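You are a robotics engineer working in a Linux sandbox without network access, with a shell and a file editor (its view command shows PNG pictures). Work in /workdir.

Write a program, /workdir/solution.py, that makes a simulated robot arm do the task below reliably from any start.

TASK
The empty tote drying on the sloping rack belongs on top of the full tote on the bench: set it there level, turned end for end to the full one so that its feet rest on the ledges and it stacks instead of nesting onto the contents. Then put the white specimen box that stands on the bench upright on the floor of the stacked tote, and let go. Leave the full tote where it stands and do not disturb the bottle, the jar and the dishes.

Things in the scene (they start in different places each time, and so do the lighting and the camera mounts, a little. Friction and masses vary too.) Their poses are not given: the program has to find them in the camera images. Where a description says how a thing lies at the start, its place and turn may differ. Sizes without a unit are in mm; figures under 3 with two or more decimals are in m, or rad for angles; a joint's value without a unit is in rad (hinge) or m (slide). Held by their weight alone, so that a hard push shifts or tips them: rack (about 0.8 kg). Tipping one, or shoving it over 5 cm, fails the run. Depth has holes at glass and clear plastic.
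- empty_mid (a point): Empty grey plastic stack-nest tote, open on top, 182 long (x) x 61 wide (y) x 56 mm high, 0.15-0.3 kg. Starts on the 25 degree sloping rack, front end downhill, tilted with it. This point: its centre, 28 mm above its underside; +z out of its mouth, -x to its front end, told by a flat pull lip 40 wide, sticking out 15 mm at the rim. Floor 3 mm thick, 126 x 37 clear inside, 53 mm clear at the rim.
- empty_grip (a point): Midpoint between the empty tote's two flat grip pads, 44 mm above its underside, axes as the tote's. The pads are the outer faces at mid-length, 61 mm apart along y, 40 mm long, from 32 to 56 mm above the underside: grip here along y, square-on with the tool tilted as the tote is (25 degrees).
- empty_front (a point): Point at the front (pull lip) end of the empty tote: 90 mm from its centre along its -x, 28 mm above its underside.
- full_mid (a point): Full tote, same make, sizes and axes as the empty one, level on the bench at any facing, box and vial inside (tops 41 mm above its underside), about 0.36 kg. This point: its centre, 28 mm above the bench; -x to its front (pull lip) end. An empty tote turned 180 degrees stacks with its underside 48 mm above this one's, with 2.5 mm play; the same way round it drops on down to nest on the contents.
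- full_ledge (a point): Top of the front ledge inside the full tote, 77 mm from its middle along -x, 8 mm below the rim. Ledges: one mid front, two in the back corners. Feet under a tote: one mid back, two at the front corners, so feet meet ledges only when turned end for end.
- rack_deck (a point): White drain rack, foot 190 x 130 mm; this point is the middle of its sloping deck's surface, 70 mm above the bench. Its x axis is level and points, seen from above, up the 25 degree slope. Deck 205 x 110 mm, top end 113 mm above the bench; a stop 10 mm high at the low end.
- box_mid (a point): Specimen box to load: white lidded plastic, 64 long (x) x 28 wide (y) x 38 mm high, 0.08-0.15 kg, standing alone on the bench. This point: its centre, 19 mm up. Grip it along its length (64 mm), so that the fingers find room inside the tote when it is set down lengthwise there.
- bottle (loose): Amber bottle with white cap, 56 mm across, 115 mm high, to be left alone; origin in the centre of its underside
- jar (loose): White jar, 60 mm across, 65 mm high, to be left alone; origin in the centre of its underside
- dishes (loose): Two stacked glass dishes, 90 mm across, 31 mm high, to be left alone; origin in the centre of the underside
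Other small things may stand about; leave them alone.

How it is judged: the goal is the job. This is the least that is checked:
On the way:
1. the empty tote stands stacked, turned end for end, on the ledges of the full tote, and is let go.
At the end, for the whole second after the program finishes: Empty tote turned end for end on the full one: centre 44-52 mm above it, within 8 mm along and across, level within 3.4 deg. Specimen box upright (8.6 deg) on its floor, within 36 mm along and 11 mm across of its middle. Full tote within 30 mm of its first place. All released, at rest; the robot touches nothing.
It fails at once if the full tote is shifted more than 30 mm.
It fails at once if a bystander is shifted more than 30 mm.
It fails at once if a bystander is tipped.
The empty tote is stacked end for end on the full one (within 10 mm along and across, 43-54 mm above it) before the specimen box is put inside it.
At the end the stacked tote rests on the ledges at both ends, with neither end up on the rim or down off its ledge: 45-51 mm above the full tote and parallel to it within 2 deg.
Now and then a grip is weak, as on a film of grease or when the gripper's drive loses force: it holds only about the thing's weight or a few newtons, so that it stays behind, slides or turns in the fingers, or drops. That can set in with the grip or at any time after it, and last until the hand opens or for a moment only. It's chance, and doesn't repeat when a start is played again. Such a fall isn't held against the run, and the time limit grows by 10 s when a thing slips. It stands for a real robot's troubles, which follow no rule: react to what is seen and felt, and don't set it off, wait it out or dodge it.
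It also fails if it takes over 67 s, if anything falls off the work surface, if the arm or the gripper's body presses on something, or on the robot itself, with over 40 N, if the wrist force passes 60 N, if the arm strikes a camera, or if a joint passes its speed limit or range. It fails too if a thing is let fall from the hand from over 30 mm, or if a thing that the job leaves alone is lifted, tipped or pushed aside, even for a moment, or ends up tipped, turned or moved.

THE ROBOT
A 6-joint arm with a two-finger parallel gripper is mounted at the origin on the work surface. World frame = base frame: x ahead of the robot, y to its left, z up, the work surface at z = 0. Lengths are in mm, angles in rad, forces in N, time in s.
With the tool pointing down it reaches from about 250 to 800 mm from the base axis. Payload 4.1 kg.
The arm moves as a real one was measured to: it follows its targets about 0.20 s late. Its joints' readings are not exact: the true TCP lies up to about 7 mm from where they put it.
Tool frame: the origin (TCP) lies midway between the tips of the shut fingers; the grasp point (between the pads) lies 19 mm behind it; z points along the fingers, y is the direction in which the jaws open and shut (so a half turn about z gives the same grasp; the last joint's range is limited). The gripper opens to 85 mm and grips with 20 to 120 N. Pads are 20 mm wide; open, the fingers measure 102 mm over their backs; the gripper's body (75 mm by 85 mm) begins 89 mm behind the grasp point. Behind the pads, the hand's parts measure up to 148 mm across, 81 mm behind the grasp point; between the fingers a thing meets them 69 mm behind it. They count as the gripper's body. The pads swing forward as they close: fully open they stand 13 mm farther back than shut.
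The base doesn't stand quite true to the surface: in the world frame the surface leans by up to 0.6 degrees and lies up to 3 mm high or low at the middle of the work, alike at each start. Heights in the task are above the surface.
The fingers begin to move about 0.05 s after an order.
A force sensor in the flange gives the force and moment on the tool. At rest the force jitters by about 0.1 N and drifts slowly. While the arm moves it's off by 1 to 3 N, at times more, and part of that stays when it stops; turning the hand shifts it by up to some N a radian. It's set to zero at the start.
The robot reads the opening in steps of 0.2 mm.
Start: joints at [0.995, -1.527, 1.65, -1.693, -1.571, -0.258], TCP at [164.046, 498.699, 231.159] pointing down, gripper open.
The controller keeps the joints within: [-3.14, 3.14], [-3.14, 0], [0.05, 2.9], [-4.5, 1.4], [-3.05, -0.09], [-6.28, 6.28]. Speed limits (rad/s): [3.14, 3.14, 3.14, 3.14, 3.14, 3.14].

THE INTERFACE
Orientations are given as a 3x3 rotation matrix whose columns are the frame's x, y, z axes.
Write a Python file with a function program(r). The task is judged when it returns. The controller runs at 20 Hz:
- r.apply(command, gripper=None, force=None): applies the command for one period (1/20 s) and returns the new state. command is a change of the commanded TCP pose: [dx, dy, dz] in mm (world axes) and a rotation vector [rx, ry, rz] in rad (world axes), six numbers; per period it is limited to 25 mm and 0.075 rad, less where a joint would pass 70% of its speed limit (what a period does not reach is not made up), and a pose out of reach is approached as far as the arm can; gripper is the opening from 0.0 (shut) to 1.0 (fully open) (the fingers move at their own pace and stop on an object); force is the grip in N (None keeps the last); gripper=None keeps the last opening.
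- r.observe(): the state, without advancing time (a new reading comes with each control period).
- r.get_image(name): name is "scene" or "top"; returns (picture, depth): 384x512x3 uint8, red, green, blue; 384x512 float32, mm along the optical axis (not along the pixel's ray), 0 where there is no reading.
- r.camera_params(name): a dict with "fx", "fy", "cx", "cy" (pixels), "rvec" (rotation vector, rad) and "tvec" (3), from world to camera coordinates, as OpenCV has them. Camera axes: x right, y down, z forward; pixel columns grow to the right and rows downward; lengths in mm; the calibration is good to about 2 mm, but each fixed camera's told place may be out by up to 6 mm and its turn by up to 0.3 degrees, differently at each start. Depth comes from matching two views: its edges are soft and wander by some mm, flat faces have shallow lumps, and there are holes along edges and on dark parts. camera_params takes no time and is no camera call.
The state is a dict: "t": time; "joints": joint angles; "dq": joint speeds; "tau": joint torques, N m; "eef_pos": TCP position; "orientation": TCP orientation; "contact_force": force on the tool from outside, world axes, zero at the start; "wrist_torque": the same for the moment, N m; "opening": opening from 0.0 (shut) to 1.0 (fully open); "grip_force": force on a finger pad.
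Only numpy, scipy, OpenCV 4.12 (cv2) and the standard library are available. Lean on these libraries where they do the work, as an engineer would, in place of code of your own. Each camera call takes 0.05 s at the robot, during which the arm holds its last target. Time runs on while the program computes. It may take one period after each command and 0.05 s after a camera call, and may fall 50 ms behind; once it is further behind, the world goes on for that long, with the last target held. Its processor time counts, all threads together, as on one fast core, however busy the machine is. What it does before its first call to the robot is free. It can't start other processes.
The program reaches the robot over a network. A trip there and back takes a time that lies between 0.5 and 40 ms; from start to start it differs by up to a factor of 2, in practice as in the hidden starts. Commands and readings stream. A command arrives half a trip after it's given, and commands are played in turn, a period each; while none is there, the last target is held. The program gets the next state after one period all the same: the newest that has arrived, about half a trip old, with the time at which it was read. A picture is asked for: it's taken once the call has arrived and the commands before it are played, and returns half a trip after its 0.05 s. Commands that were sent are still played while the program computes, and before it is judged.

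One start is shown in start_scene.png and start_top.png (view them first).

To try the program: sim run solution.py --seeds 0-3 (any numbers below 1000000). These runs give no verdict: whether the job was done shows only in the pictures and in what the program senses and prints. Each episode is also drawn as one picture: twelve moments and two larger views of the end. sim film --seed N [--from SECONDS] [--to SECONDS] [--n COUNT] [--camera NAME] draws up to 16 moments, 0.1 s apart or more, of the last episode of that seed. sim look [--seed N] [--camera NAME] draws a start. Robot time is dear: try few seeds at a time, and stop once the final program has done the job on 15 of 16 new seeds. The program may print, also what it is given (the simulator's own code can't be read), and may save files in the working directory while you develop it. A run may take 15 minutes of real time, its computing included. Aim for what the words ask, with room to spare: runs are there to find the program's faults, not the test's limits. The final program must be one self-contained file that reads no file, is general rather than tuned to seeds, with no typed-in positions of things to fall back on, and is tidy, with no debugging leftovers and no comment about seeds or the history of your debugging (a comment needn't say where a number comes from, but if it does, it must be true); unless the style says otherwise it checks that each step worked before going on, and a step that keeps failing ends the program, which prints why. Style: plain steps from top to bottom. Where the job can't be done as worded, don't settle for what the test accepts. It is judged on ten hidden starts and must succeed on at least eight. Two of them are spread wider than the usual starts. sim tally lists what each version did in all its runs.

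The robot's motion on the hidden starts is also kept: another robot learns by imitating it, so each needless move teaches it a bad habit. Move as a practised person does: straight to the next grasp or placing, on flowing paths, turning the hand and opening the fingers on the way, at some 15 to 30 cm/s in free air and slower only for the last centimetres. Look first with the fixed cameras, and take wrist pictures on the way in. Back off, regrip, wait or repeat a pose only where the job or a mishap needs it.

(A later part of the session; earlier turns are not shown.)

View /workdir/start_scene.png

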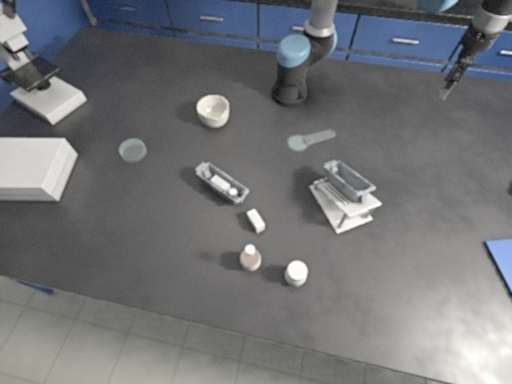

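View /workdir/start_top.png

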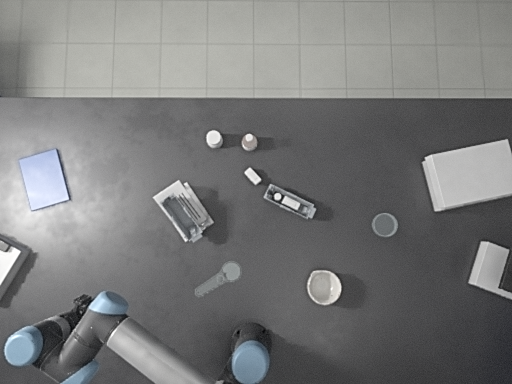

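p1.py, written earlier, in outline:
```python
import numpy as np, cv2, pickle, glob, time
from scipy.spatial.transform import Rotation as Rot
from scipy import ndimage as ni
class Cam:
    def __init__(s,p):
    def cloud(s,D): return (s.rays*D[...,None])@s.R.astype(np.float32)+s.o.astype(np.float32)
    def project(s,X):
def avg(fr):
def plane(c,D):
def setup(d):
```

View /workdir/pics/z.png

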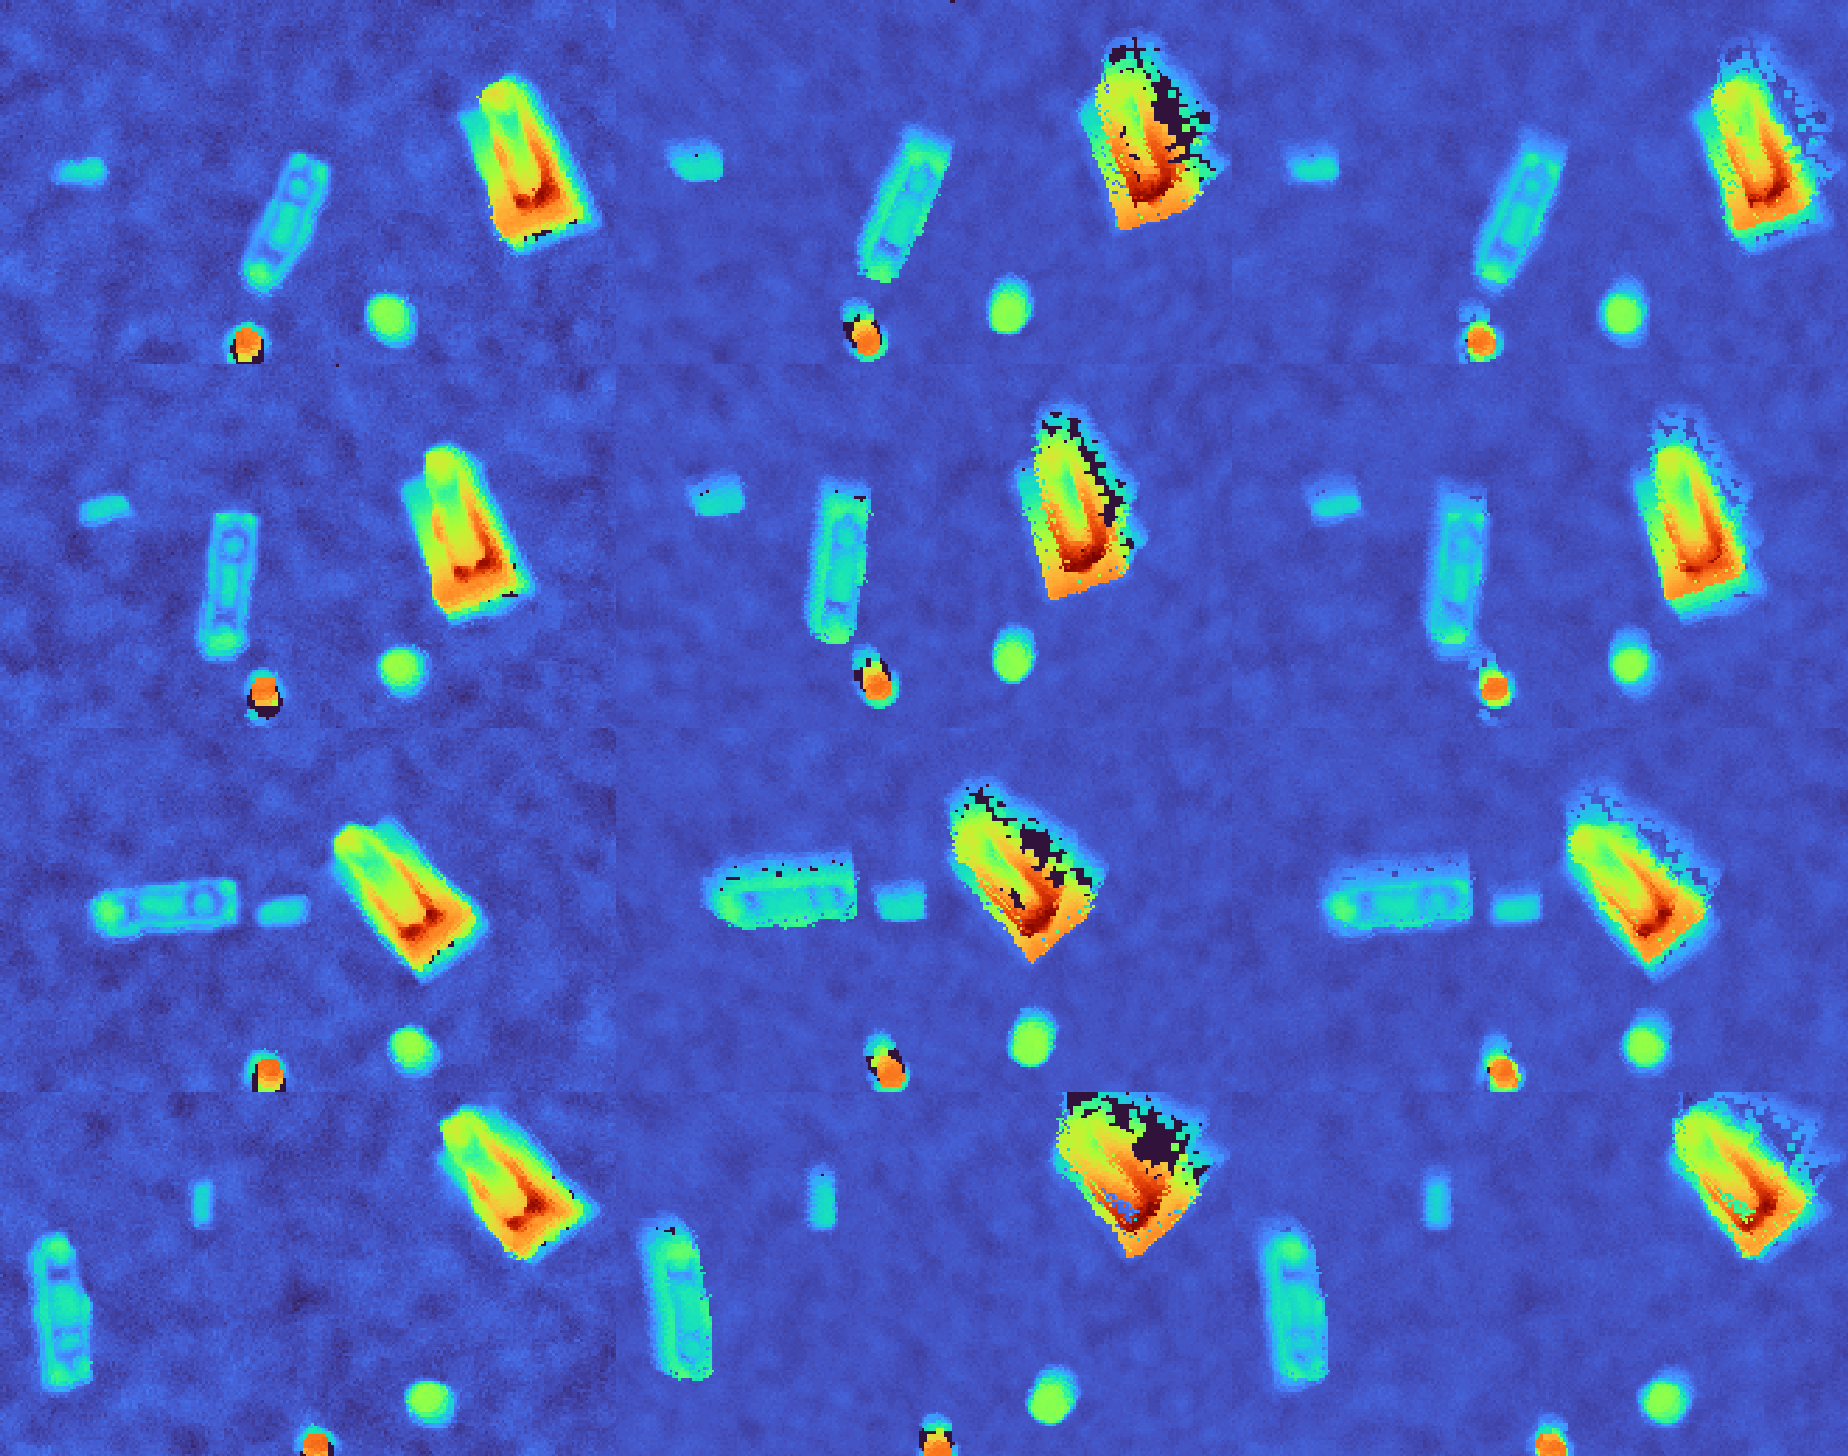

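```bash
cd /workdir; cat > p2.py <<'E'
from p1 import *
from scipy.special import ndtr
from scipy.optimize import differential_evolution
from numpy.lib.stride_tricks import sliding_window_view
SL=np.radians(25)
def pose(p=(0,0,0),rv=(0,0,0)):
    T=np.eye(4);T[:3,:3]=Rot.from_rotvec(rv).as_matrix();T[:3,3]=p;return T
def app(T,X): return np.asarray(X,float)@T[:3,:3].T+T[:3,3]
def height(cams,V):
    a,b=[hmap(cams[n],V[n][1]) for n in cams]
    return np.maximum(np.where((a>-90)&(b>-90),np.minimum(a,b),np.maximum(a,b)),0)
def rect(x,y,x0,x1,hw): return (x>x0)&(x<x1)&(abs(y)<hw)
def t_full(x,y): return 36.*rect(x,y,-97,97,30),rect(x,y,-110,110,44)
def t_box(x,y): return 35.*rect(x,y,-32,32,14),rect(x,y,-46,46,28)
def t_rack(x,y):
    deck=94+np.tan(SL)*(x-9)-17
    u=x*np.cos(SL)
    t=rect(x,y,-105,70,30)
    return deck*(rect(x,y,-80,100,50)|t)+t*np.where(rect(x,y,-75,55,18),12,36), rect(x,y,-120,95,40)
def match(H,fn,R,turn):
    n=int(R/G);u,v=np.mgrid[-n:n+1,-n:n+1]*G;best=(1e9,)
    H2=H*H
    for a in np.arange(0,turn,np.radians(10)):
        h,w=fn(u*np.cos(a)+v*np.sin(a),v*np.cos(a)-u*np.sin(a));w=(w/w.sum()).astype(np.float32)
        h=cv2.GaussianBlur(h.astype(np.float32),(0,0),1)
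        e=cv2.filter2D(H2,-1,w)-2*cv2.filter2D(H,-1,w*h)+(w*h*h).sum()
        i,j=np.unravel_index(e.argmin(),e.shape)
        if e[i,j]<best[0]: best=(e[i,j],X0+i*G,Y0+j*G,a)
    return np.sqrt(best[0]),*best[1:]
if __name__=='__main__':
    out=[];tiles=[]
    for i,f in enumerate(F):
        cams,V,B=setup(pickle.load(open(f,'rb')));t=time.time();H=height(cams,V)
        m=[match(H,t_full,120,np.pi),match(H,t_box,56,np.pi),match(H,t_rack,128,2*np.pi)]
        print(i,np.round(m,1).tolist(),round(time.time()-t,2));out.append(m)
        im=cv2.resize(V['top'][0][...,::-1],None,fx=2,fy=2).astype(np.uint8)
        for (e,x,y,a),(l,w,z,s) in zip(m,[(97,30,56,0),(32,14,38,0),(90,30,56,SL)]):
            T=pose((x,y,70 if s else 0),(0,0,a))@pose(rv=(0,-s,0))
            cv2.polylines(im,[(cams['top'].project(app(T,[[l,w,z],[l,-w,z],[-l,-w,z],[-l,w,z]]))*2+.5).round().astype(np.int32)],1,(0,0,255))
        tiles.append(im[240:540,220:820])
    pickle.dump(out,open('coarse.pk','wb'))
    cv2.imwrite('pics/z.png',np.vstack([np.hstack(tiles[i:i+3]) for i in range(12,27,3)]))
E
python3 p2.py
```

View /workdir/pics/z.png

```text
0 [[12.4, 612.0, 4.0, 2.6], [5.3, 540.0, -284.0, 1.7], [15.6, 512.0, 344.0, 0.3]] 0.55
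1 [[13.8, 488.0, -56.0, 1.6], [5.1, 612.0, -216.0, 1.7], [16.8, 496.0, 380.0, 0.3]] 0.54
2 [[11.9, 548.0, 64.0, 0.3], [4.4, 424.0, -184.0, 0.2], [15.2, 500.0, 324.0, 0.3]] 0.55
3 [[12.6, 604.0, -80.0, 3.0], [5.3, 500.0, -252.0, 1.7], [16.6, 520.0, 256.0, 0.3]] 0.53
4 [[12.0, 504.0, -300.0, 2.8], [3.2, 456.0, 28.0, 1.2], [13.7, 596.0, 284.0, 0.0]] 0.54
5 [[12.8, 532.0, -36.0, 2.6], [4.9, 560.0, -204.0, 1.2], [14.1, 572.0, 312.0, 0.0]] 0.52
6 [[12.7, 596.0, -96.0, 1.6], [6.0, 480.0, -140.0, 2.1], [19.8, 508.0, 412.0, 0.7]] 0.51
7 [[12.9, 652.0, -172.0, 1.7], [5.0, 480.0, 68.0, 0.9], [16.1, 440.0, 392.0, 0.5]] 0.52
8 [[13.2, 440.0, -168.0, 0.9], [5.3, 580.0, -100.0, 1.9], [18.2, 472.0, 380.0, 1.0]] 0.53
9 [[12.0, 420.0, -356.0, 2.1], [4.0, 436.0, -68.0, 1.9], [22.4, 380.0, 392.0, 0.3]] 0.55
10 [[14.7, 632.0, -156.0, 1.0], [8.7, 496.0, 72.0, 1.0], [15.8, 556.0, 372.0, 0.3]] 0.54
11 [[12.6, 456.0, -48.0, 1.2], [5.9, 544.0, -204.0, 1.7], [19.0, 448.0, 236.0, 0.2]] 0.54
12 [[12.6, 508.0, -64.0, 3.0], [4.8, 588.0, -228.0, 0.9], [19.5, 380.0, 356.0, 0.5]] 0.52
13 [[11.4, 440.0, -332.0, 1.9], [4.4, 576.0, 48.0, 1.4], [22.8, 448.0, 372.0, 1.0]] 0.53
14 [[13.0, 588.0, 20.0, 2.1], [5.1, 456.0, -312.0, 0.9], [17.1, 484.0, 228.0, 0.7]] 0.56
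15 [[12.1, 476.0, -300.0, 1.9], [4.8, 596.0, -68.0, 1.0], [21.0, 452.0, 244.0, 6.1]] 0.55
16 [[12.4, 516.0, -264.0, 1.4], [6.3, 628.0, -144.0, 1.7], [15.7, 464.0, 324.0, 0.5]] 0.52
17 [[12.0, 500.0, 60.0, 2.6], [6.5, 544.0, -332.0, 0.5], [12.8, 584.0, 400.0, 0.9]] 0.49
18 [[12.1, 496.0, -372.0, 0.3], [5.9, 552.0, 32.0, 1.7], [20.1, 408.0, 384.0, 0.2]] 0.51
19 [[11.3, 472.0, -332.0, 2.1], [4.0, 484.0, 44.0, 0.0], [19.8, 472.0, 420.0, 0.7]] 0.52
20 [[11.7, 392.0, -320.0, 0.0], [5.6, 536.0, -72.0, 1.4], [27.0, 404.0, 344.0, 0.5]] 0.53
21 [[11.0, 468.0, -340.0, 2.3], [4.4, 660.0, 68.0, 0.7], [17.2, 448.0, 236.0, 0.3]] 0.53
22 [[13.1, 552.0, -160.0, 1.7], [4.5, 556.0, 4.0, 1.6], [15.8, 528.0, 164.0, 0.7]] 0.54
23 [[12.6, 520.0, 76.0, 0.2], [6.8, 564.0, -320.0, 2.6], [18.7, 516.0, 368.0, 0.3]] 0.54
24 [[12.4, 472.0, -56.0, 3.0], [6.2, 512.0, -320.0, 2.3], [19.6, 384.0, 388.0, 0.5]] 0.54
25 [[12.9, 608.0, -316.0, 0.2], [4.5, 456.0, -112.0, 0.0], [24.9, 408.0, 316.0, 0.9]] 0.54
26 [[12.2, 544.0, -60.0, 2.4], [5.7, 456.0, -380.0, 1.0], [16.1, 564.0, 148.0, 0.3]] 0.55
27 [[11.9, 536.0, 0.0, 2.4], [4.5, 436.0, -120.0, 2.3], [16.3, 508.0, 236.0, 0.3]] 0.53
28 [[12.1, 576.0, -84.0, 0.0], [4.7, 564.0, -244.0, 0.7], [18.0, 444.0, 424.0, 0.7]] 0.51
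29 [[12.3, 612.0, -144.0, 2.3], [5.0, 564.0, 104.0, 2.8], [24.8, 388.0, 412.0, 0.5]] 0.54
30 [[12.9, 564.0, 72.0, 3.0], [5.7, 504.0, -220.0, 1.4], [18.2, 360.0, 344.0, 0.3]] 0.52
31 [[13.1, 584.0, -84.0, 0.9], [7.8, 508.0, -408.0, 0.2], [16.0, 592.0, 316.0, 0.7]] 0.55
```

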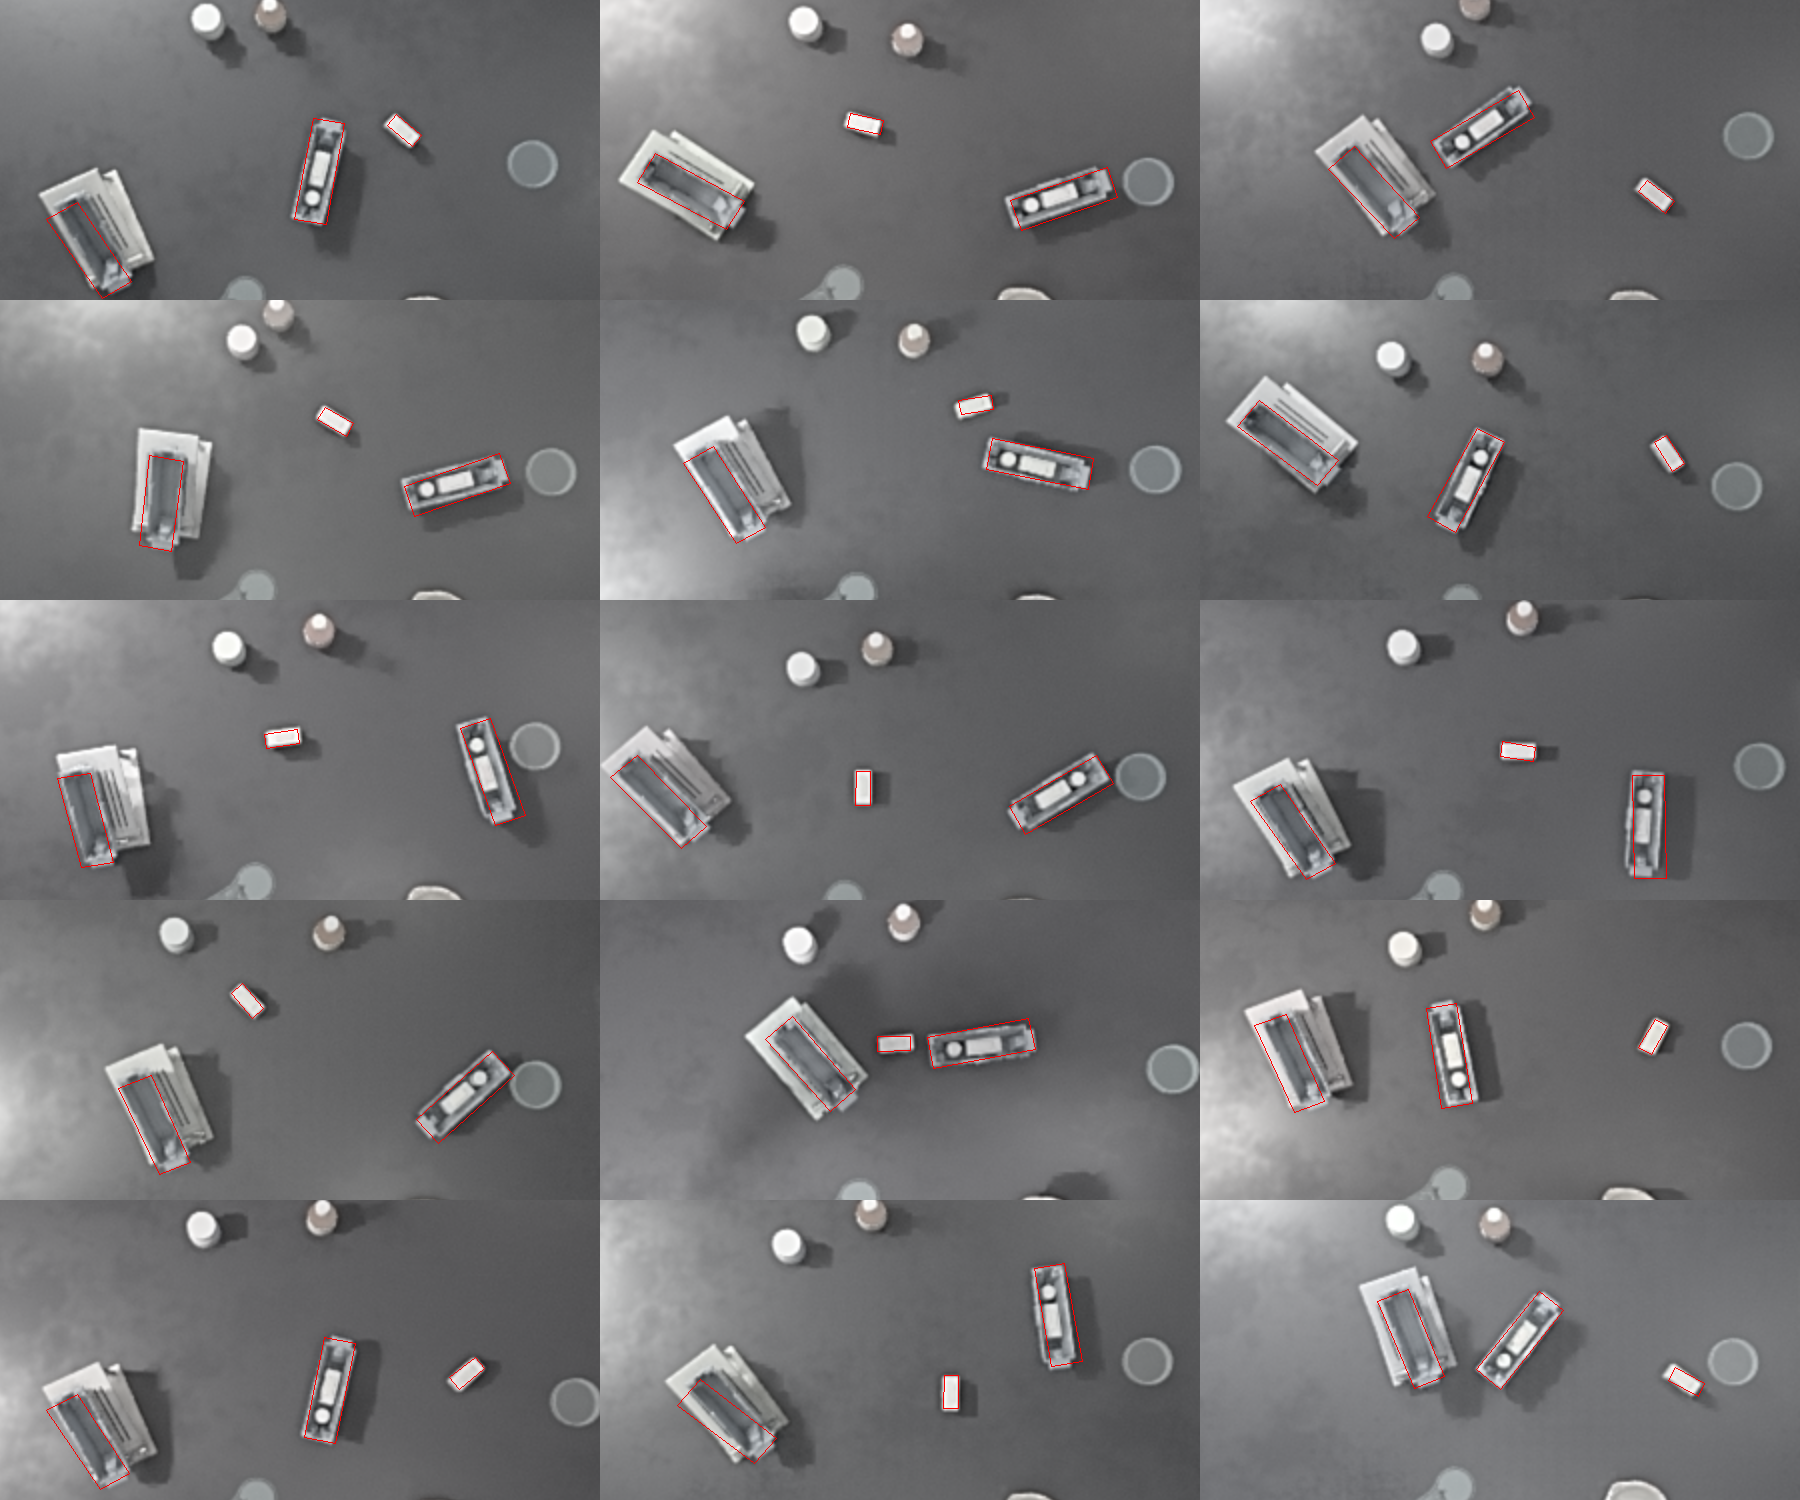

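```bash
cd /workdir; cat > p3.py <<'E'
from p2 import *
# segments: (x0,y0,x1,y1, nx,ny, width); line = outer edge; 
def outline(HL=90,HW=29.5,w=3,LIP=105,we=3):
    S=[]
    for s in(-1,1):
        for a,b in((-82,-62),(-62,-42),(-42,-24),(24,42),(42,62),(62,82)): S.append((a,s*HW,b,s*HW,0,s,w))
        S.append((-19,s*(HW+1),19,s*(HW+1),0,s,w+1))
        S.append((HL,0,HL,s*22,1,0,we))
        S.append((-LIP,0,-LIP,s*15,-1,0,18))
        S.append((-LIP+4,s*20,-LIP+10,s*20,0,s,40))
    return np.array(S,float)
PSF={'top':(.55,1.2,.6),'scene':(.9,1.5,0)}
def esf(d,n):
    s1,s2,k=PSF[n];return (1+k)*ndtr(d/s1)-k*ndtr(d/s2)
ST=.2;HWIN=11;NS=35
def tables(c,n,gray,T,S,z,b=None,ns=NS):
    f=np.linspace(.06,.94,8)[None,:,None]
    P=np.concatenate([S[:,None,0:2]*(1-f)+S[:,None,2:4]*f,np.full((len(S),8,1),z)],-1)
    N=np.c_[S[:,4:6],np.zeros(len(S))]
    U=c.project(app(T,P));t=U[:,-1]-U[:,0];t/=np.linalg.norm(t,axis=1,keepdims=True);nn=np.c_[t[:,1],-t[:,0]]
    M=P.mean(1);U0=c.project(app(T,M));k=((c.project(app(T,M+N))-U0)*nn).sum(1);nn*=np.sign(k)[:,None];k=abs(k)
    w=S[:,6]*k
    d=np.arange(-ns-HWIN,ns+HWIN+1)*ST
    off=-np.where(S[:,6]<10,w/2,0)
    Q=U[:,:,None]+nn[:,None,None]*(d[None,:]+off[:,None])[:,None,:,None]
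    prof=cv2.remap(gray,Q.reshape(-1,len(d),2).astype(np.float32),None,cv2.INTER_CUBIC).reshape(len(S),8,-1).mean(1)
    W=sliding_window_view(prof,2*HWIN+1,axis=1)
    e=np.arange(-HWIN,HWIN+1)*ST+off[:,None]
    o=esf(e,n);i=esf(-e-w[:,None],n);A=np.stack([o,1-o-i,i],-1)
    lam=0. if b is None else 1.5
    G_=A.transpose(0,2,1)@A+np.diag([0,lam,1e-4]);rhs=W@A+[0,lam*(b or 0),0]
    co=rhs@np.linalg.inv(G_)
    sse=((W-co@A.transpose(0,2,1))**2).sum(-1)+lam*(co[...,1]-(b or 0))**2
    sst=W.var(-1)*W.shape[-1]
    sc=np.log((sst+23*16)/(sse+23*16))
    sc=np.where(co[...,1]>np.minimum(co[...,0],co[...,2]) if b else co[...,1]>np.maximum(co[...,0],co[...,2]*(S[:,6:]<10)),np.maximum(sc,0),0)
    return sc,M,U0,nn,co,prof
def step(T,d,z):
    return T@pose((0,0,z))@pose(d[:3],np.array(d[3:])/100)@pose((0,0,-z))
def fit(cams,grays,T,S,z,span,b=None):
    SC=[];J=[];span=np.array(span,float)
    for n in grays:
        sc,M,U0,nn,co,_=tables(cams[n],n,grays[n],T,S,z,b and b[n])
        SC.append(sc);J.append(np.stack([((cams[n].project(app(step(T,e,z),M))-U0)*nn).sum(1) for e in np.eye(6)],1))
    SC=np.vstack(SC);J=np.vstack(J)[:,span>0]/ST;k=np.arange(len(SC))[:,None]
    def cost(d):
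        s=np.clip(J@d+NS,0,2*NS-1e-6);i=s.astype(int);f=s-i
        return -(SC[k,i]*(1-f)+SC[k,i+1]*f).mean(0)
    rs=np.random.default_rng(0);sp=span[span>0][:,None]
    D=rs.uniform(-1,1,(len(sp),3000))*sp
    for it in range(7):
        cs=cost(D);o=np.argsort(cs)[:20];best=D[:,o[0]];sc=-cs[o[0]]
        D=np.clip(np.c_[D[:,o],np.repeat(D[:,o],15,1)+rs.normal(size=(len(sp),300))*1.5*.6**it],-sp,sp)
    d=np.zeros(6);d[span>0]=best
    return step(T,d,z),sc
def yaw(T): return np.arctan2(T[1,0],T[0,0])
def lipb(c,g,T): 
    U=c.project(app(T,[[-97,y,56] for y in(-8,-4,0,4,8)]));return float(ni.map_coordinates(g,U.T[::-1],order=1).mean())
if __name__=='__main__':
    co=pickle.load(open('coarse.pk','rb'));S=outline();acc={'top':[],'scene':[]};out=[]
    for i,f in enumerate(F):
        cams,V,B=setup(pickle.load(open(f,'rb')));g={n:V[n][0].mean(-1) for n in V}
        _,x,y,a=co[i][0];s='';R={}
        for n in g:
            r=[]
            for h in(0,np.pi):
                T=pose((x,y,0),(0,0,a+h))@pose((7,0,0))
                T,sc=fit(cams,{n:g[n]},T,S,56,(14,14,0,0,0,12));T,sc=fit(cams,{n:g[n]},T,S,56,(4,4,0,0,0,4));r.append((sc,T))
            r.sort(key=lambda x:-x[0]);T=r[0][1];b=lipb(cams[n],g[n],T)
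            T2,sc=fit(cams,{n:g[n]},T,S,56,(3,3,0,0,0,3),{n:b});R[n]=T2
            s+=f' {n} {r[0][0]:.2f}/{r[1][0]:.2f} b{b:.0f} {sc:.2f} {T2[:2,3].round(1)} {np.degrees(yaw(T2)):.1f} d{(T2-T)[:2,3].round(1)}'
            yy,xx=np.mgrid[-45:45:.25,-120:110:.25]
            acc[n].append(cv2.remap(g[n],cams[n].project(app(T2,np.dstack([xx,yy,xx*0+56]))).astype(np.float32),None,cv2.INTER_CUBIC))
        print(i,s);out.append((cams,g,R))
    pickle.dump(out,open('full.pk','wb'))
    im=np.vstack([np.mean(acc[n],0) for n in acc]);cv2.imwrite('pics/z.png',cv2.resize(im,None,fx=2,fy=2).clip(0,255).astype(np.uint8))
    m=np.mean(acc['top'],0)
    print('y prof',[(k/4-45,int(m[k,300:380].mean())) for k in range(32,100,4)])
    print('y prof',[(k/4-45,int(m[k,420:540].mean())) for k in range(32,100,4)])
    print('x prof',[(k/4-120,int(m[172:188,k].mean())) for k in list(range(32,200,4))+list(range(780,880,4))])
E
python3 p3.py
```

View /workdir/pics/z.png

```text
0  top 2.73/2.13 b204 2.44 [607.    6.2] 156.4 d[-0. -0.] scene 3.62/2.91 b207 3.07 [604.7   7. ] 156.6 d[-0.5 -1.2]
1  top 2.65/2.30 b199 2.50 [490.8 -60.1] -93.9 d[-0.3  0. ] scene 3.05/2.41 b206 2.77 [482.4 -58.9] -94.3 d[-1.7  0.1]
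2  top 2.92/2.27 b207 2.83 [543.3  60. ] -162.4 d[ 0. -0.] scene 3.14/2.83 b214 2.59 [540.4  49.2] -162.8 d[-0.5 -1.1]
3  top 3.01/2.44 b205 2.83 [600.7 -74.2] 173.3 d[ 0. -0.] scene 3.36/2.78 b198 2.97 [593.9 -80.8] 173.7 d[-0.2 -1.3]
4  top 3.23/2.81 b192 2.98 [ 498.  -287.9] 163.8 d[-0.  0.] scene 3.20/2.69 b199 2.87 [ 507.4 -288.3] 164.1 d[-0.2 -0.8]
5  top 2.79/2.22 b202 2.57 [537.3 -38.8] -32.1 d[-0.  -0.1] scene 3.15/2.87 b203 2.78 [533.8 -41.6] -31.5 d[-1.1 -1.7]
6  top 2.87/2.45 b203 2.72 [ 594.7 -102.6] -86.4 d[ 0.  -0.7] scene 2.78/2.29 b200 2.45 [593.  -93.6] -86.4 d[0.7 0.1]
7  top 2.93/2.51 b176 2.74 [ 648.7 -171.9] -75.2 d[-0. -0.] scene 2.87/2.12 b181 2.37 [ 652.  -172.7] -76.2 d[1.3 0.1]
8  top 3.17/2.67 b208 2.99 [ 444.4 -167.9] -129.7 d[0. 0.] scene 2.95/2.64 b201 2.57 [ 445.5 -162.7] -128.4 d[-0.  0.]
9  top 2.91/2.53 b195 2.78 [ 425.1 -351.1] -56.9 d[-0. -0.] scene 2.78/2.60 b205 3.01 [ 424.2 -356.1] -57.0 d[-1.3 -0.7]
10  top 2.97/2.58 b197 2.87 [ 636.5 -154. ] -120.9 d[ 0. -0.] scene 3.08/2.66 b226 2.75 [ 627.9 -158. ] -121.3 d[ 1.2 -0.1]
11  top 3.05/2.65 b202 2.95 [459.5 -51.6] -111.8 d[ 0. -0.] scene 2.77/1.94 b205 2.61 [457.  -44.9] -110.8 d[-0.2  0.1]
12  top 3.30/2.73 b191 3.07 [503.1 -63. ] 166.3 d[-0. -0.] scene 3.30/2.96 b205 2.91 [505. -62.] 166.3 d[-0.4 -1.7]
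13  top 2.80/2.29 b184 2.67 [ 442.2 -317.2] 110.2 d[0. 0.] scene 2.67/2.31 b187 2.85 [ 438.2 -329.7] 110.1 d[ 0. -0.]
14  top 2.73/2.17 b187 2.46 [592.9  23. ] 125.8 d[ 0. -0.] scene 3.03/2.64 b224 2.73 [583.2  17.7] 125.9 d[-0.9 -0.8]
15  top 2.82/2.26 b188 2.68 [ 479.  -289.6] 105.4 d[0. 0.] scene 2.84/2.24 b195 2.97 [ 469.5 -296.9] 105.1 d[-1.7 -0.5]
16  top 3.13/2.72 b191 2.91 [ 515.3 -252.6] 77.0 d[ 0. -0.] scene 2.99/1.99 b192 2.71 [ 519.2 -258.6] 76.8 d[ 0.8 -0.3]
17  top 2.64/2.16 b183 2.26 [502.   53.7] -25.8 d[ 0.1 -0.5] scene 3.40/2.98 b202 2.96 [509.2  54. ] -25.7 d[-0.6 -1.3]
18  top 2.90/2.43 b193 2.72 [ 504.1 -359.8] 17.3 d[ 0.2 -0.5] scene 3.48/2.88 b184 3.15 [ 495.4 -363. ] 17.4 d[ 0.4 -1.5]
19  top 2.90/2.48 b184 2.81 [ 479.2 -329.9] -58.7 d[-0.1 -0. ] scene 3.13/2.53 b202 2.90 [ 468.7 -336.4] -59.0 d[-1.1 -0.6]
20  top 2.91/2.52 b175 2.47 [ 404.5 -312.4] -5.5 d[-0.  -0.4] scene 3.03/2.76 b190 2.72 [ 394.7 -315.3] -5.6 d[-2.1 -1.8]
21  top 3.09/2.69 b186 2.98 [ 474.2 -338. ] -50.0 d[ 0. -0.] scene 2.85/2.60 b199 3.00 [ 470.1 -343.8] -50.1 d[-1. -1.]
22  top 2.85/2.40 b177 2.37 [ 549.2 -156.8] 95.1 d[-0.  0.] scene 2.13/1.70 b159 2.15 [ 546.2 -151.5] 95.6 d[-2.2 -1. ]
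23  top 2.80/2.27 b202 2.52 [521.1  68. ] -166.7 d[ 0.  -0.1] scene 3.23/2.76 b205 2.44 [516.2  71.2] -166.3 d[ 0.5 -2.2]
24  top 3.24/2.66 b184 3.00 [468.7 -54.3] 167.0 d[-0. -0.] scene 3.26/2.70 b206 2.79 [471.6 -56.6] 167.1 d[ 0.3 -1.6]
25  top 2.83/2.47 b181 2.50 [ 608.7 -308.2] 7.1 d[ 0.1 -0.5] scene 3.62/3.03 b199 3.19 [ 615.9 -303.1] 7.8 d[-0.1 -1.4]
26  top 2.69/2.23 b213 2.38 [541.7 -56.9] 141.4 d[-0.3 -0.3] scene 3.24/2.76 b208 2.95 [538.6 -63.3] 140.8 d[-0.9 -1.4]
27  top 2.60/2.16 b207 2.43 [544.8  -3.3] -36.9 d[0. 0.] scene 2.95/2.63 b212 2.67 [543.6  -8.3] -36.6 d[ 0.1 -1. ]
28  top 2.93/2.44 b206 2.70 [581.7 -78.4] 1.5 d[-0.  -0.2] scene 3.47/3.10 b206 3.08 [582.1 -81.4] 1.0 d[-0.6 -1.3]
29  top 2.61/2.07 b196 2.36 [ 609.7 -140.2] 131.8 d[-0.1 -0. ] scene 3.11/2.73 b204 2.83 [ 610.6 -134.7] 131.6 d[-1.4 -1.2]
30  top 2.57/2.11 b200 2.27 [563.   72.9] 172.9 d[-0.  -0.4] scene 3.66/3.05 b201 3.09 [565.  67.] 172.3 d[-0.1 -1.3]
31  top 3.13/2.64 b187 2.84 [593.3 -79.3] 46.3 d[ 0. -0.] scene 3.09/2.48 b196 2.74 [585.6 -83.3] 46.2 d[ 0.7 -0.7]
y prof [(-37.0, 72), (-36.0, 71), (-35.0, 71), (-34.0, 75), (-33.0, 85), (-32.0, 100), (-31.0, 121), (-30.0, 143), (-29.0, 162), (-28.0, 172), (-27.0, 172), (-26.0, 164), (-25.0, 151), (-24.0, 138), (-23.0, 125), (-22.0, 116), (-21.0, 109)]
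y prof [(-37.0, 69), (-36.0, 71), (-35.0, 77), (-34.0, 89), (-33.0, 106), (-32.0, 127), (-31.0, 150), (-30.0, 172), (-29.0, 189), (-28.0, 199), (-27.0, 201), (-26.0, 194), (-25.0, 179), (-24.0, 160), (-23.0, 138), (-22.0, 118), (-21.0, 103)]
x prof [(-112.0, 83), (-111.0, 81), (-110.0, 80), (-109.0, 83), (-108.0, 91), (-107.0, 104), (-106.0, 123), (-105.0, 144), (-104.0, 165), (-103.0, 182), (-102.0, 193), (-101.0, 199), (-100.0, 199), (-99.0, 197), (-98.0, 195), (-97.0, 193), (-96.0, 191), (-95.0, 190), (-94.0, 189), (-93.0, 188), (-92.0, 188), (-91.0, 188), (-90.0, 189), (-89.0, 191), (-88.0, 193), (-87.0, 195), (-86.0, 197), (-85.0, 197), (-84.0, 195), (-83.0, 190), (-82.0, 183), (-81.0, 174), (-80.0, 167), (-79.0, 161), (-78.0, 158), (-77.0, 158), (-76.0, 160), (-75.0, 162), (-74.0, 164), (-73.0, 165), (-72.0, 163), (-71.0, 158), (75.0, 91), (76.0, 93), (77.0, 95), (78.0, 98), (79.0, 100), (80.0, 103), (81.0, 105), (82.0, 108), (83.0, 112), (84.0, 118), (85.0, 125), (86.0, 134), (87.0, 144), (88.0, 155), (89.0, 165), (90.0, 170), (91.0, 169), (92.0, 160), (93.0, 144), (94.0, 125), (95.0, 106), (96.0, 90), (97.0, 80), (98.0, 75), (99.0, 75)]
```

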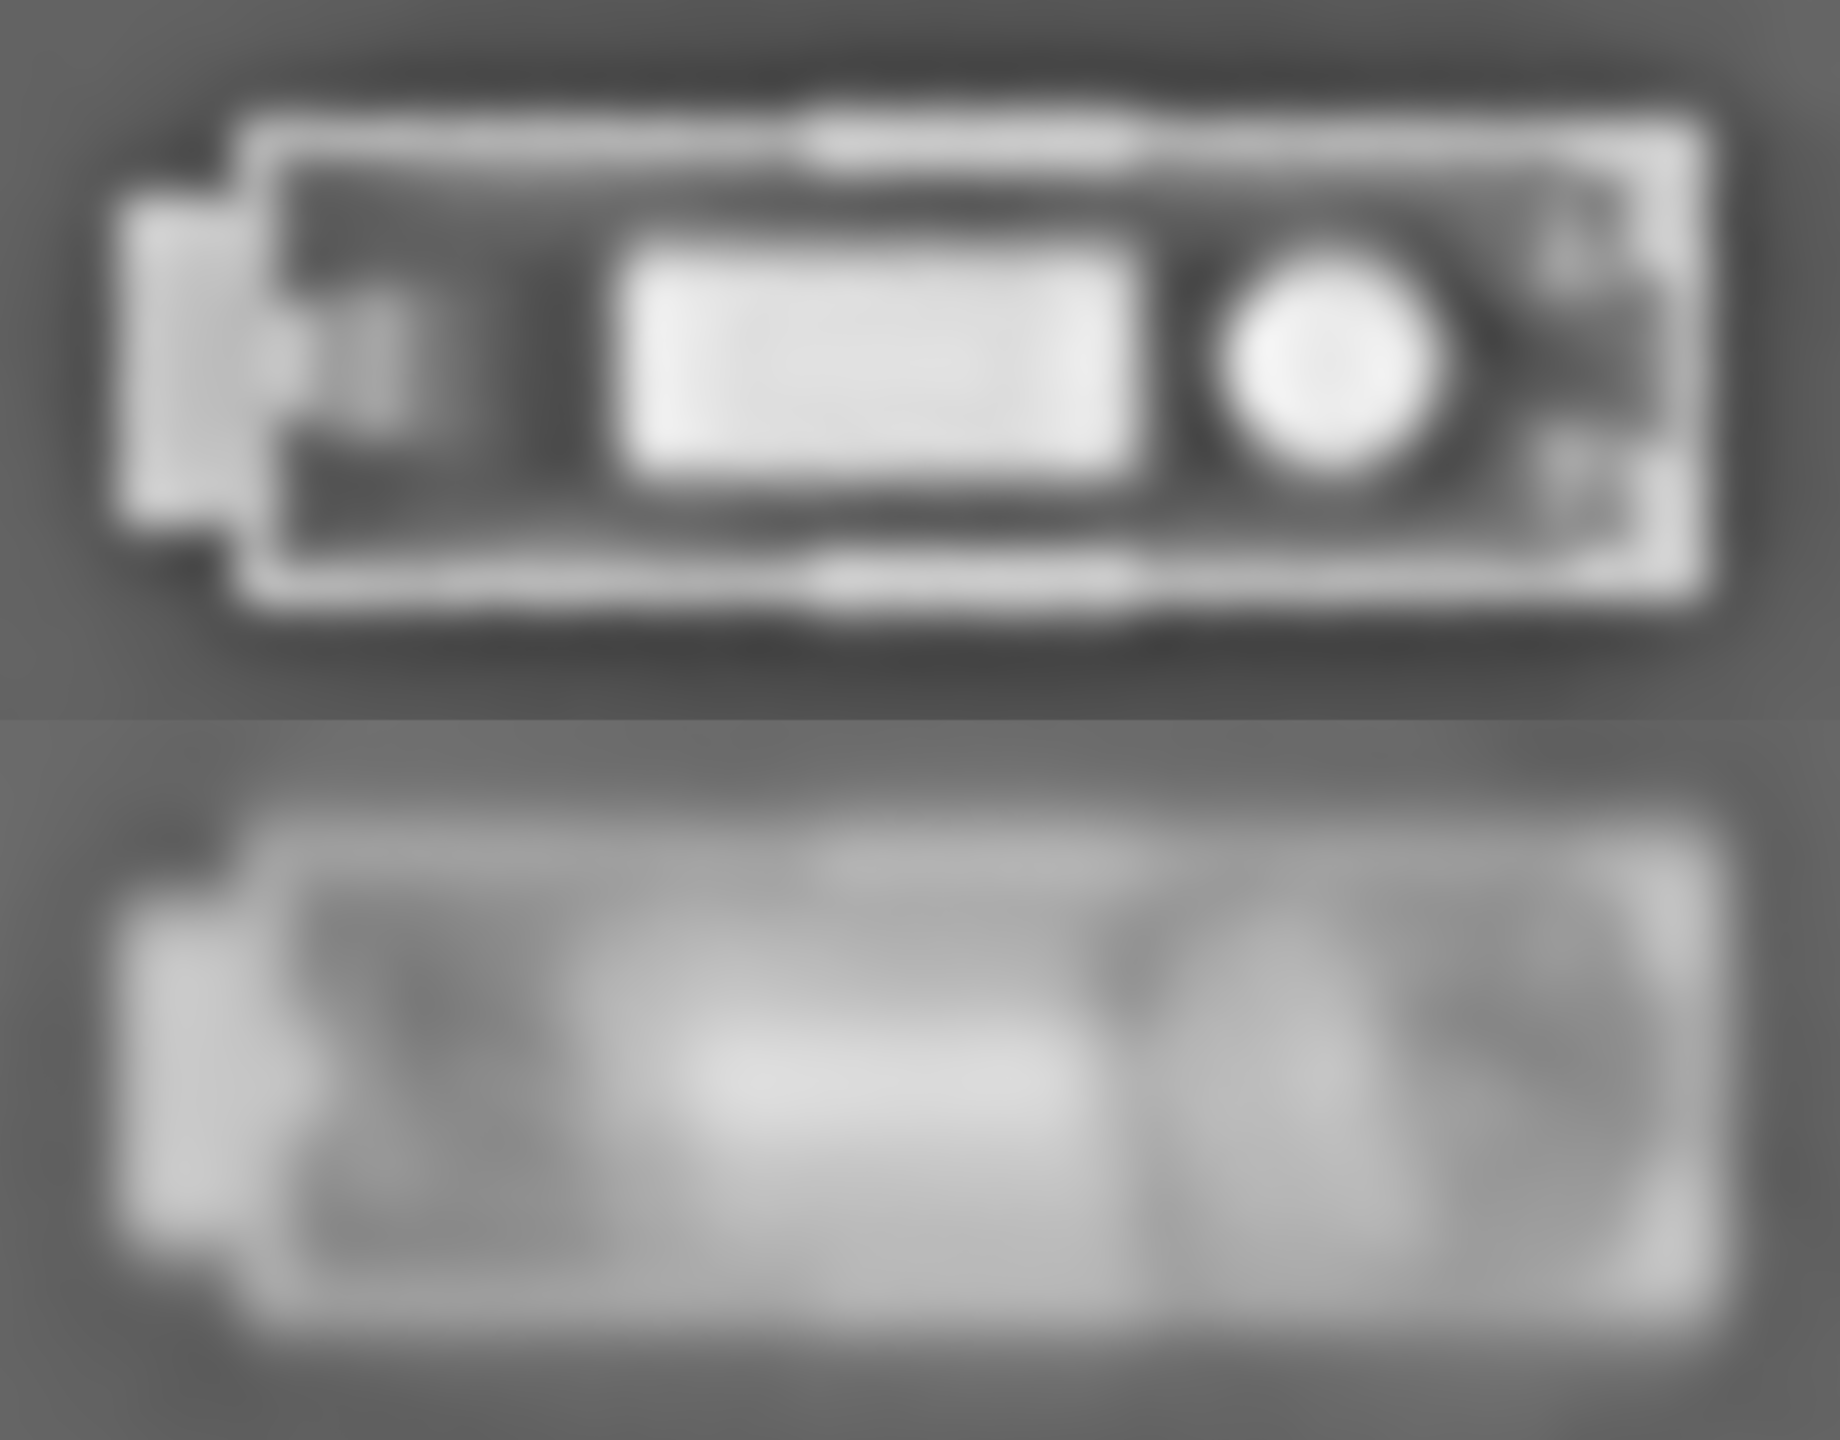

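```bash
cd /workdir; cat > p4.py <<'E'
from p3 import *
import p3,sys
from scipy.optimize import minimize
def outline(HW=29.5,w=3,wp=5,we=3,wc=8,L=0):
    S=[];HL=91+L;LIP=106+L
    for s in(-1,1):
        for a,b in((-84,-64),(-64,-44),(-44,-24),(24,47),(47,70)): S.append((a,s*HW,b,s*HW,0,s,w))
        S.append((-17,s*(HW+1),0,s*(HW+1),0,s,wp));S.append((17,s*(HW+1),0,s*(HW+1),0,s,wp))
        S.append((HL,0,HL,s*8,1,0,we))
        S.append((HL,s*13,HL,s*24,1,0,wc))
        S.append((-LIP,0,-LIP,s*15,-1,0,18))
    return np.array(S,float)
if __name__=='__main__':
  data=pickle.load(open('full.pk','rb'));n=sys.argv[1]
  Ts=[d[2][n] for d in data]
  def prep(g,gam): return (200*(g/200)**gam).astype(np.float32)
  for gam in(1,1.5,2.2):
    Gs=[prep(d[1][n],gam) for d in data]
    x=np.array([*{'top':(.55,1.2,.6),'scene':(.9,1.5,0.1)}[n],29.5,3,5,3,7,0.01])
    for it in range(2):
        p3.PSF[n]=x[:3];S=outline(*x[3:]);bs=[lipb(d[0][n],g,T) for d,g,T in zip(data,Gs,Ts)]
        Ts=[fit(d[0],{n:g},T,S,56,(3,3,0,0,0,3),{n:b})[0] for d,g,T,b in zip(data,Gs,Ts,bs)]
        def f(x):
            p3.PSF[n]=x[:3];S=outline(*x[3:])
            return -np.mean([tables(d[0][n],n,g,T,S,56,b,0)[0].mean() for d,g,T,b in zip(data,Gs,Ts,bs)])
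        r=minimize(f,x,method='Powell',options=dict(maxfev=250,xtol=.02),bounds=[(.3,1.6),(.8,3),(0,2),(27,32),(2,6),(3,9),(2,7),(4,9.9),(-2,2)]);x=r.x
    print(n,gam,x.round(2),r.fun,flush=True)
E
export OMP_NUM_THREADS=1 OPENBLAS_NUM_THREADS=1; python3 p4.py top & python3 p4.py scene; wait
```

```text
top 1 [ 0.79  2.32  1.42 29.5   3.22  5.8   3.24  5.97  0.3 ] -3.524754943015635
scene 1 [ 0.91  2.36  0.5  29.55  2.12  4.27  3.85  4.07  1.56] -3.238125209447592
top 1.5 [ 0.74  2.06  1.23 29.43  3.18  5.92  3.08  7.35  0.2 ] -3.5979210671318396
scene 1.5 [ 0.92  2.27  0.67 29.5   2.01  3.9   3.09  5.74  0.47] -3.3208930342873844
scene 2.2 [ 0.91  2.58  0.58 29.52  2.19  4.41  3.16  7.04  0.41] -3.4818500967928956
top 2.2 [ 0.68  2.32  1.02 29.22  2.87  5.63  2.83  7.29 -0.04] -3.488063628108206
```

```bash
cd /workdir; cat > p5.py <<'E'
from p4 import *
data=pickle.load(open('full.pk','rb'))[:20];n=sys.argv[1]
Ts=[d[2][n] for d in data]
def prep(g,s,k,gam):
    h=g
    for _ in range(6): h=(g+k*cv2.GaussianBlur(h,(0,0),s))/(1+k)
    return (200*(np.maximum(h,0)/200)**gam).astype(np.float32)
for gam in(1,1.6,2.2):
  for s,k in((1,1),(1.5,.5),(1.5,1),(2,.5),(2,1),(2.5,.7),(1,0)):
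    Gs=[prep(d[1][n],s,k,gam) for d in data];best=[]
    for s1 in ((.55,.65,.75) if n=='top' else (.7,.8,.9,1)):
        p3.PSF[n]=(s1,1,0);S=outline(29.5,3,5.5,3,7,0);bs=[lipb(d[0][n],g,T) for d,g,T in zip(data,Gs,Ts)]
        sc=np.array([tables(d[0][n],n,g,T,S,56,b,4)[0] for d,g,T,b in zip(data,Gs,Ts,bs)])
        # scatter of each segment's own best shift about the rigid fit
        T2=[fit(d[0],{n:g},T,S,56,(3,3,0,0,0,3),{n:b}) for d,g,T,b in zip(data,Gs,Ts,bs)]
        sc=np.array([tables(d[0][n],n,g,T[0],S,56,b,4)[0] for d,g,T,b in zip(data,Gs,T2,bs)])
        best.append((round(np.mean([t[1] for t in T2]),2),s1,round(abs(sc.argmax(-1)-4).mean()*.2,3)))
    print(n,gam,s,k,*map(float,max(best)),flush=True)
E
export OMP_NUM_THREADS=1 OPENBLAS_NUM_THREADS=1; python3 p5.py top >a & python3 p5.py scene >b; wait; paste a b
```

```text
top 1 1 1 2.82 0.65 0.194	scene 1 1 1 2.79 0.9 0.347
top 1 1.5 0.5 2.75 0.55 0.17	scene 1 1.5 0.5 2.78 0.9 0.355
top 1 1.5 1 2.81 0.65 0.168	scene 1 1.5 1 2.66 1.0 0.371
top 1 2 0.5 2.72 0.55 0.166	scene 1 2 0.5 2.71 0.9 0.366
top 1 2 1 2.72 0.65 0.17	scene 1 2 1 2.55 1.0 0.386
top 1 2.5 0.7 2.67 0.55 0.164	scene 1 2.5 0.7 2.58 0.9 0.373
top 1 1 0 2.52 0.55 0.21	scene 1 1 0 2.85 0.8 0.351
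top 1.6 1 1 3.05 0.65 0.136	scene 1.6 1 1 3.11 0.9 0.291
top 1.6 1.5 0.5 2.94 0.55 0.13	scene 1.6 1.5 0.5 3.08 0.9 0.298
top 1.6 1.5 1 3.04 0.65 0.126	scene 1.6 1.5 1 3.0 1.0 0.31
top 1.6 2 0.5 2.91 0.55 0.126	scene 1.6 2 0.5 3.02 0.9 0.309
top 1.6 2 1 2.95 0.65 0.131	scene 1.6 2 1 2.89 1.0 0.326
top 1.6 2.5 0.7 2.87 0.55 0.128	scene 1.6 2.5 0.7 2.9 0.9 0.314
top 1.6 1 0 2.63 0.55 0.158	scene 1.6 1 0 3.08 0.8 0.308
top 2.2 1 1 3.1 0.65 0.114	scene 2.2 1 1 3.23 0.9 0.254
top 2.2 1.5 0.5 2.99 0.55 0.11	scene 2.2 1.5 0.5 3.22 0.9 0.258
top 2.2 1.5 1 3.08 0.65 0.107	scene 2.2 1.5 1 3.14 1.0 0.268
top 2.2 2 0.5 2.98 0.55 0.109	scene 2.2 2 0.5 3.16 0.9 0.264
top 2.2 2 1 3.01 0.65 0.11	scene 2.2 2 1 3.03 1.0 0.283
top 2.2 2.5 0.7 2.93 0.55 0.108	scene 2.2 2.5 0.7 3.04 0.9 0.276
top 2.2 1 0 2.7 0.55 0.134	scene 2.2 1 0 3.19 0.8 0.264
```

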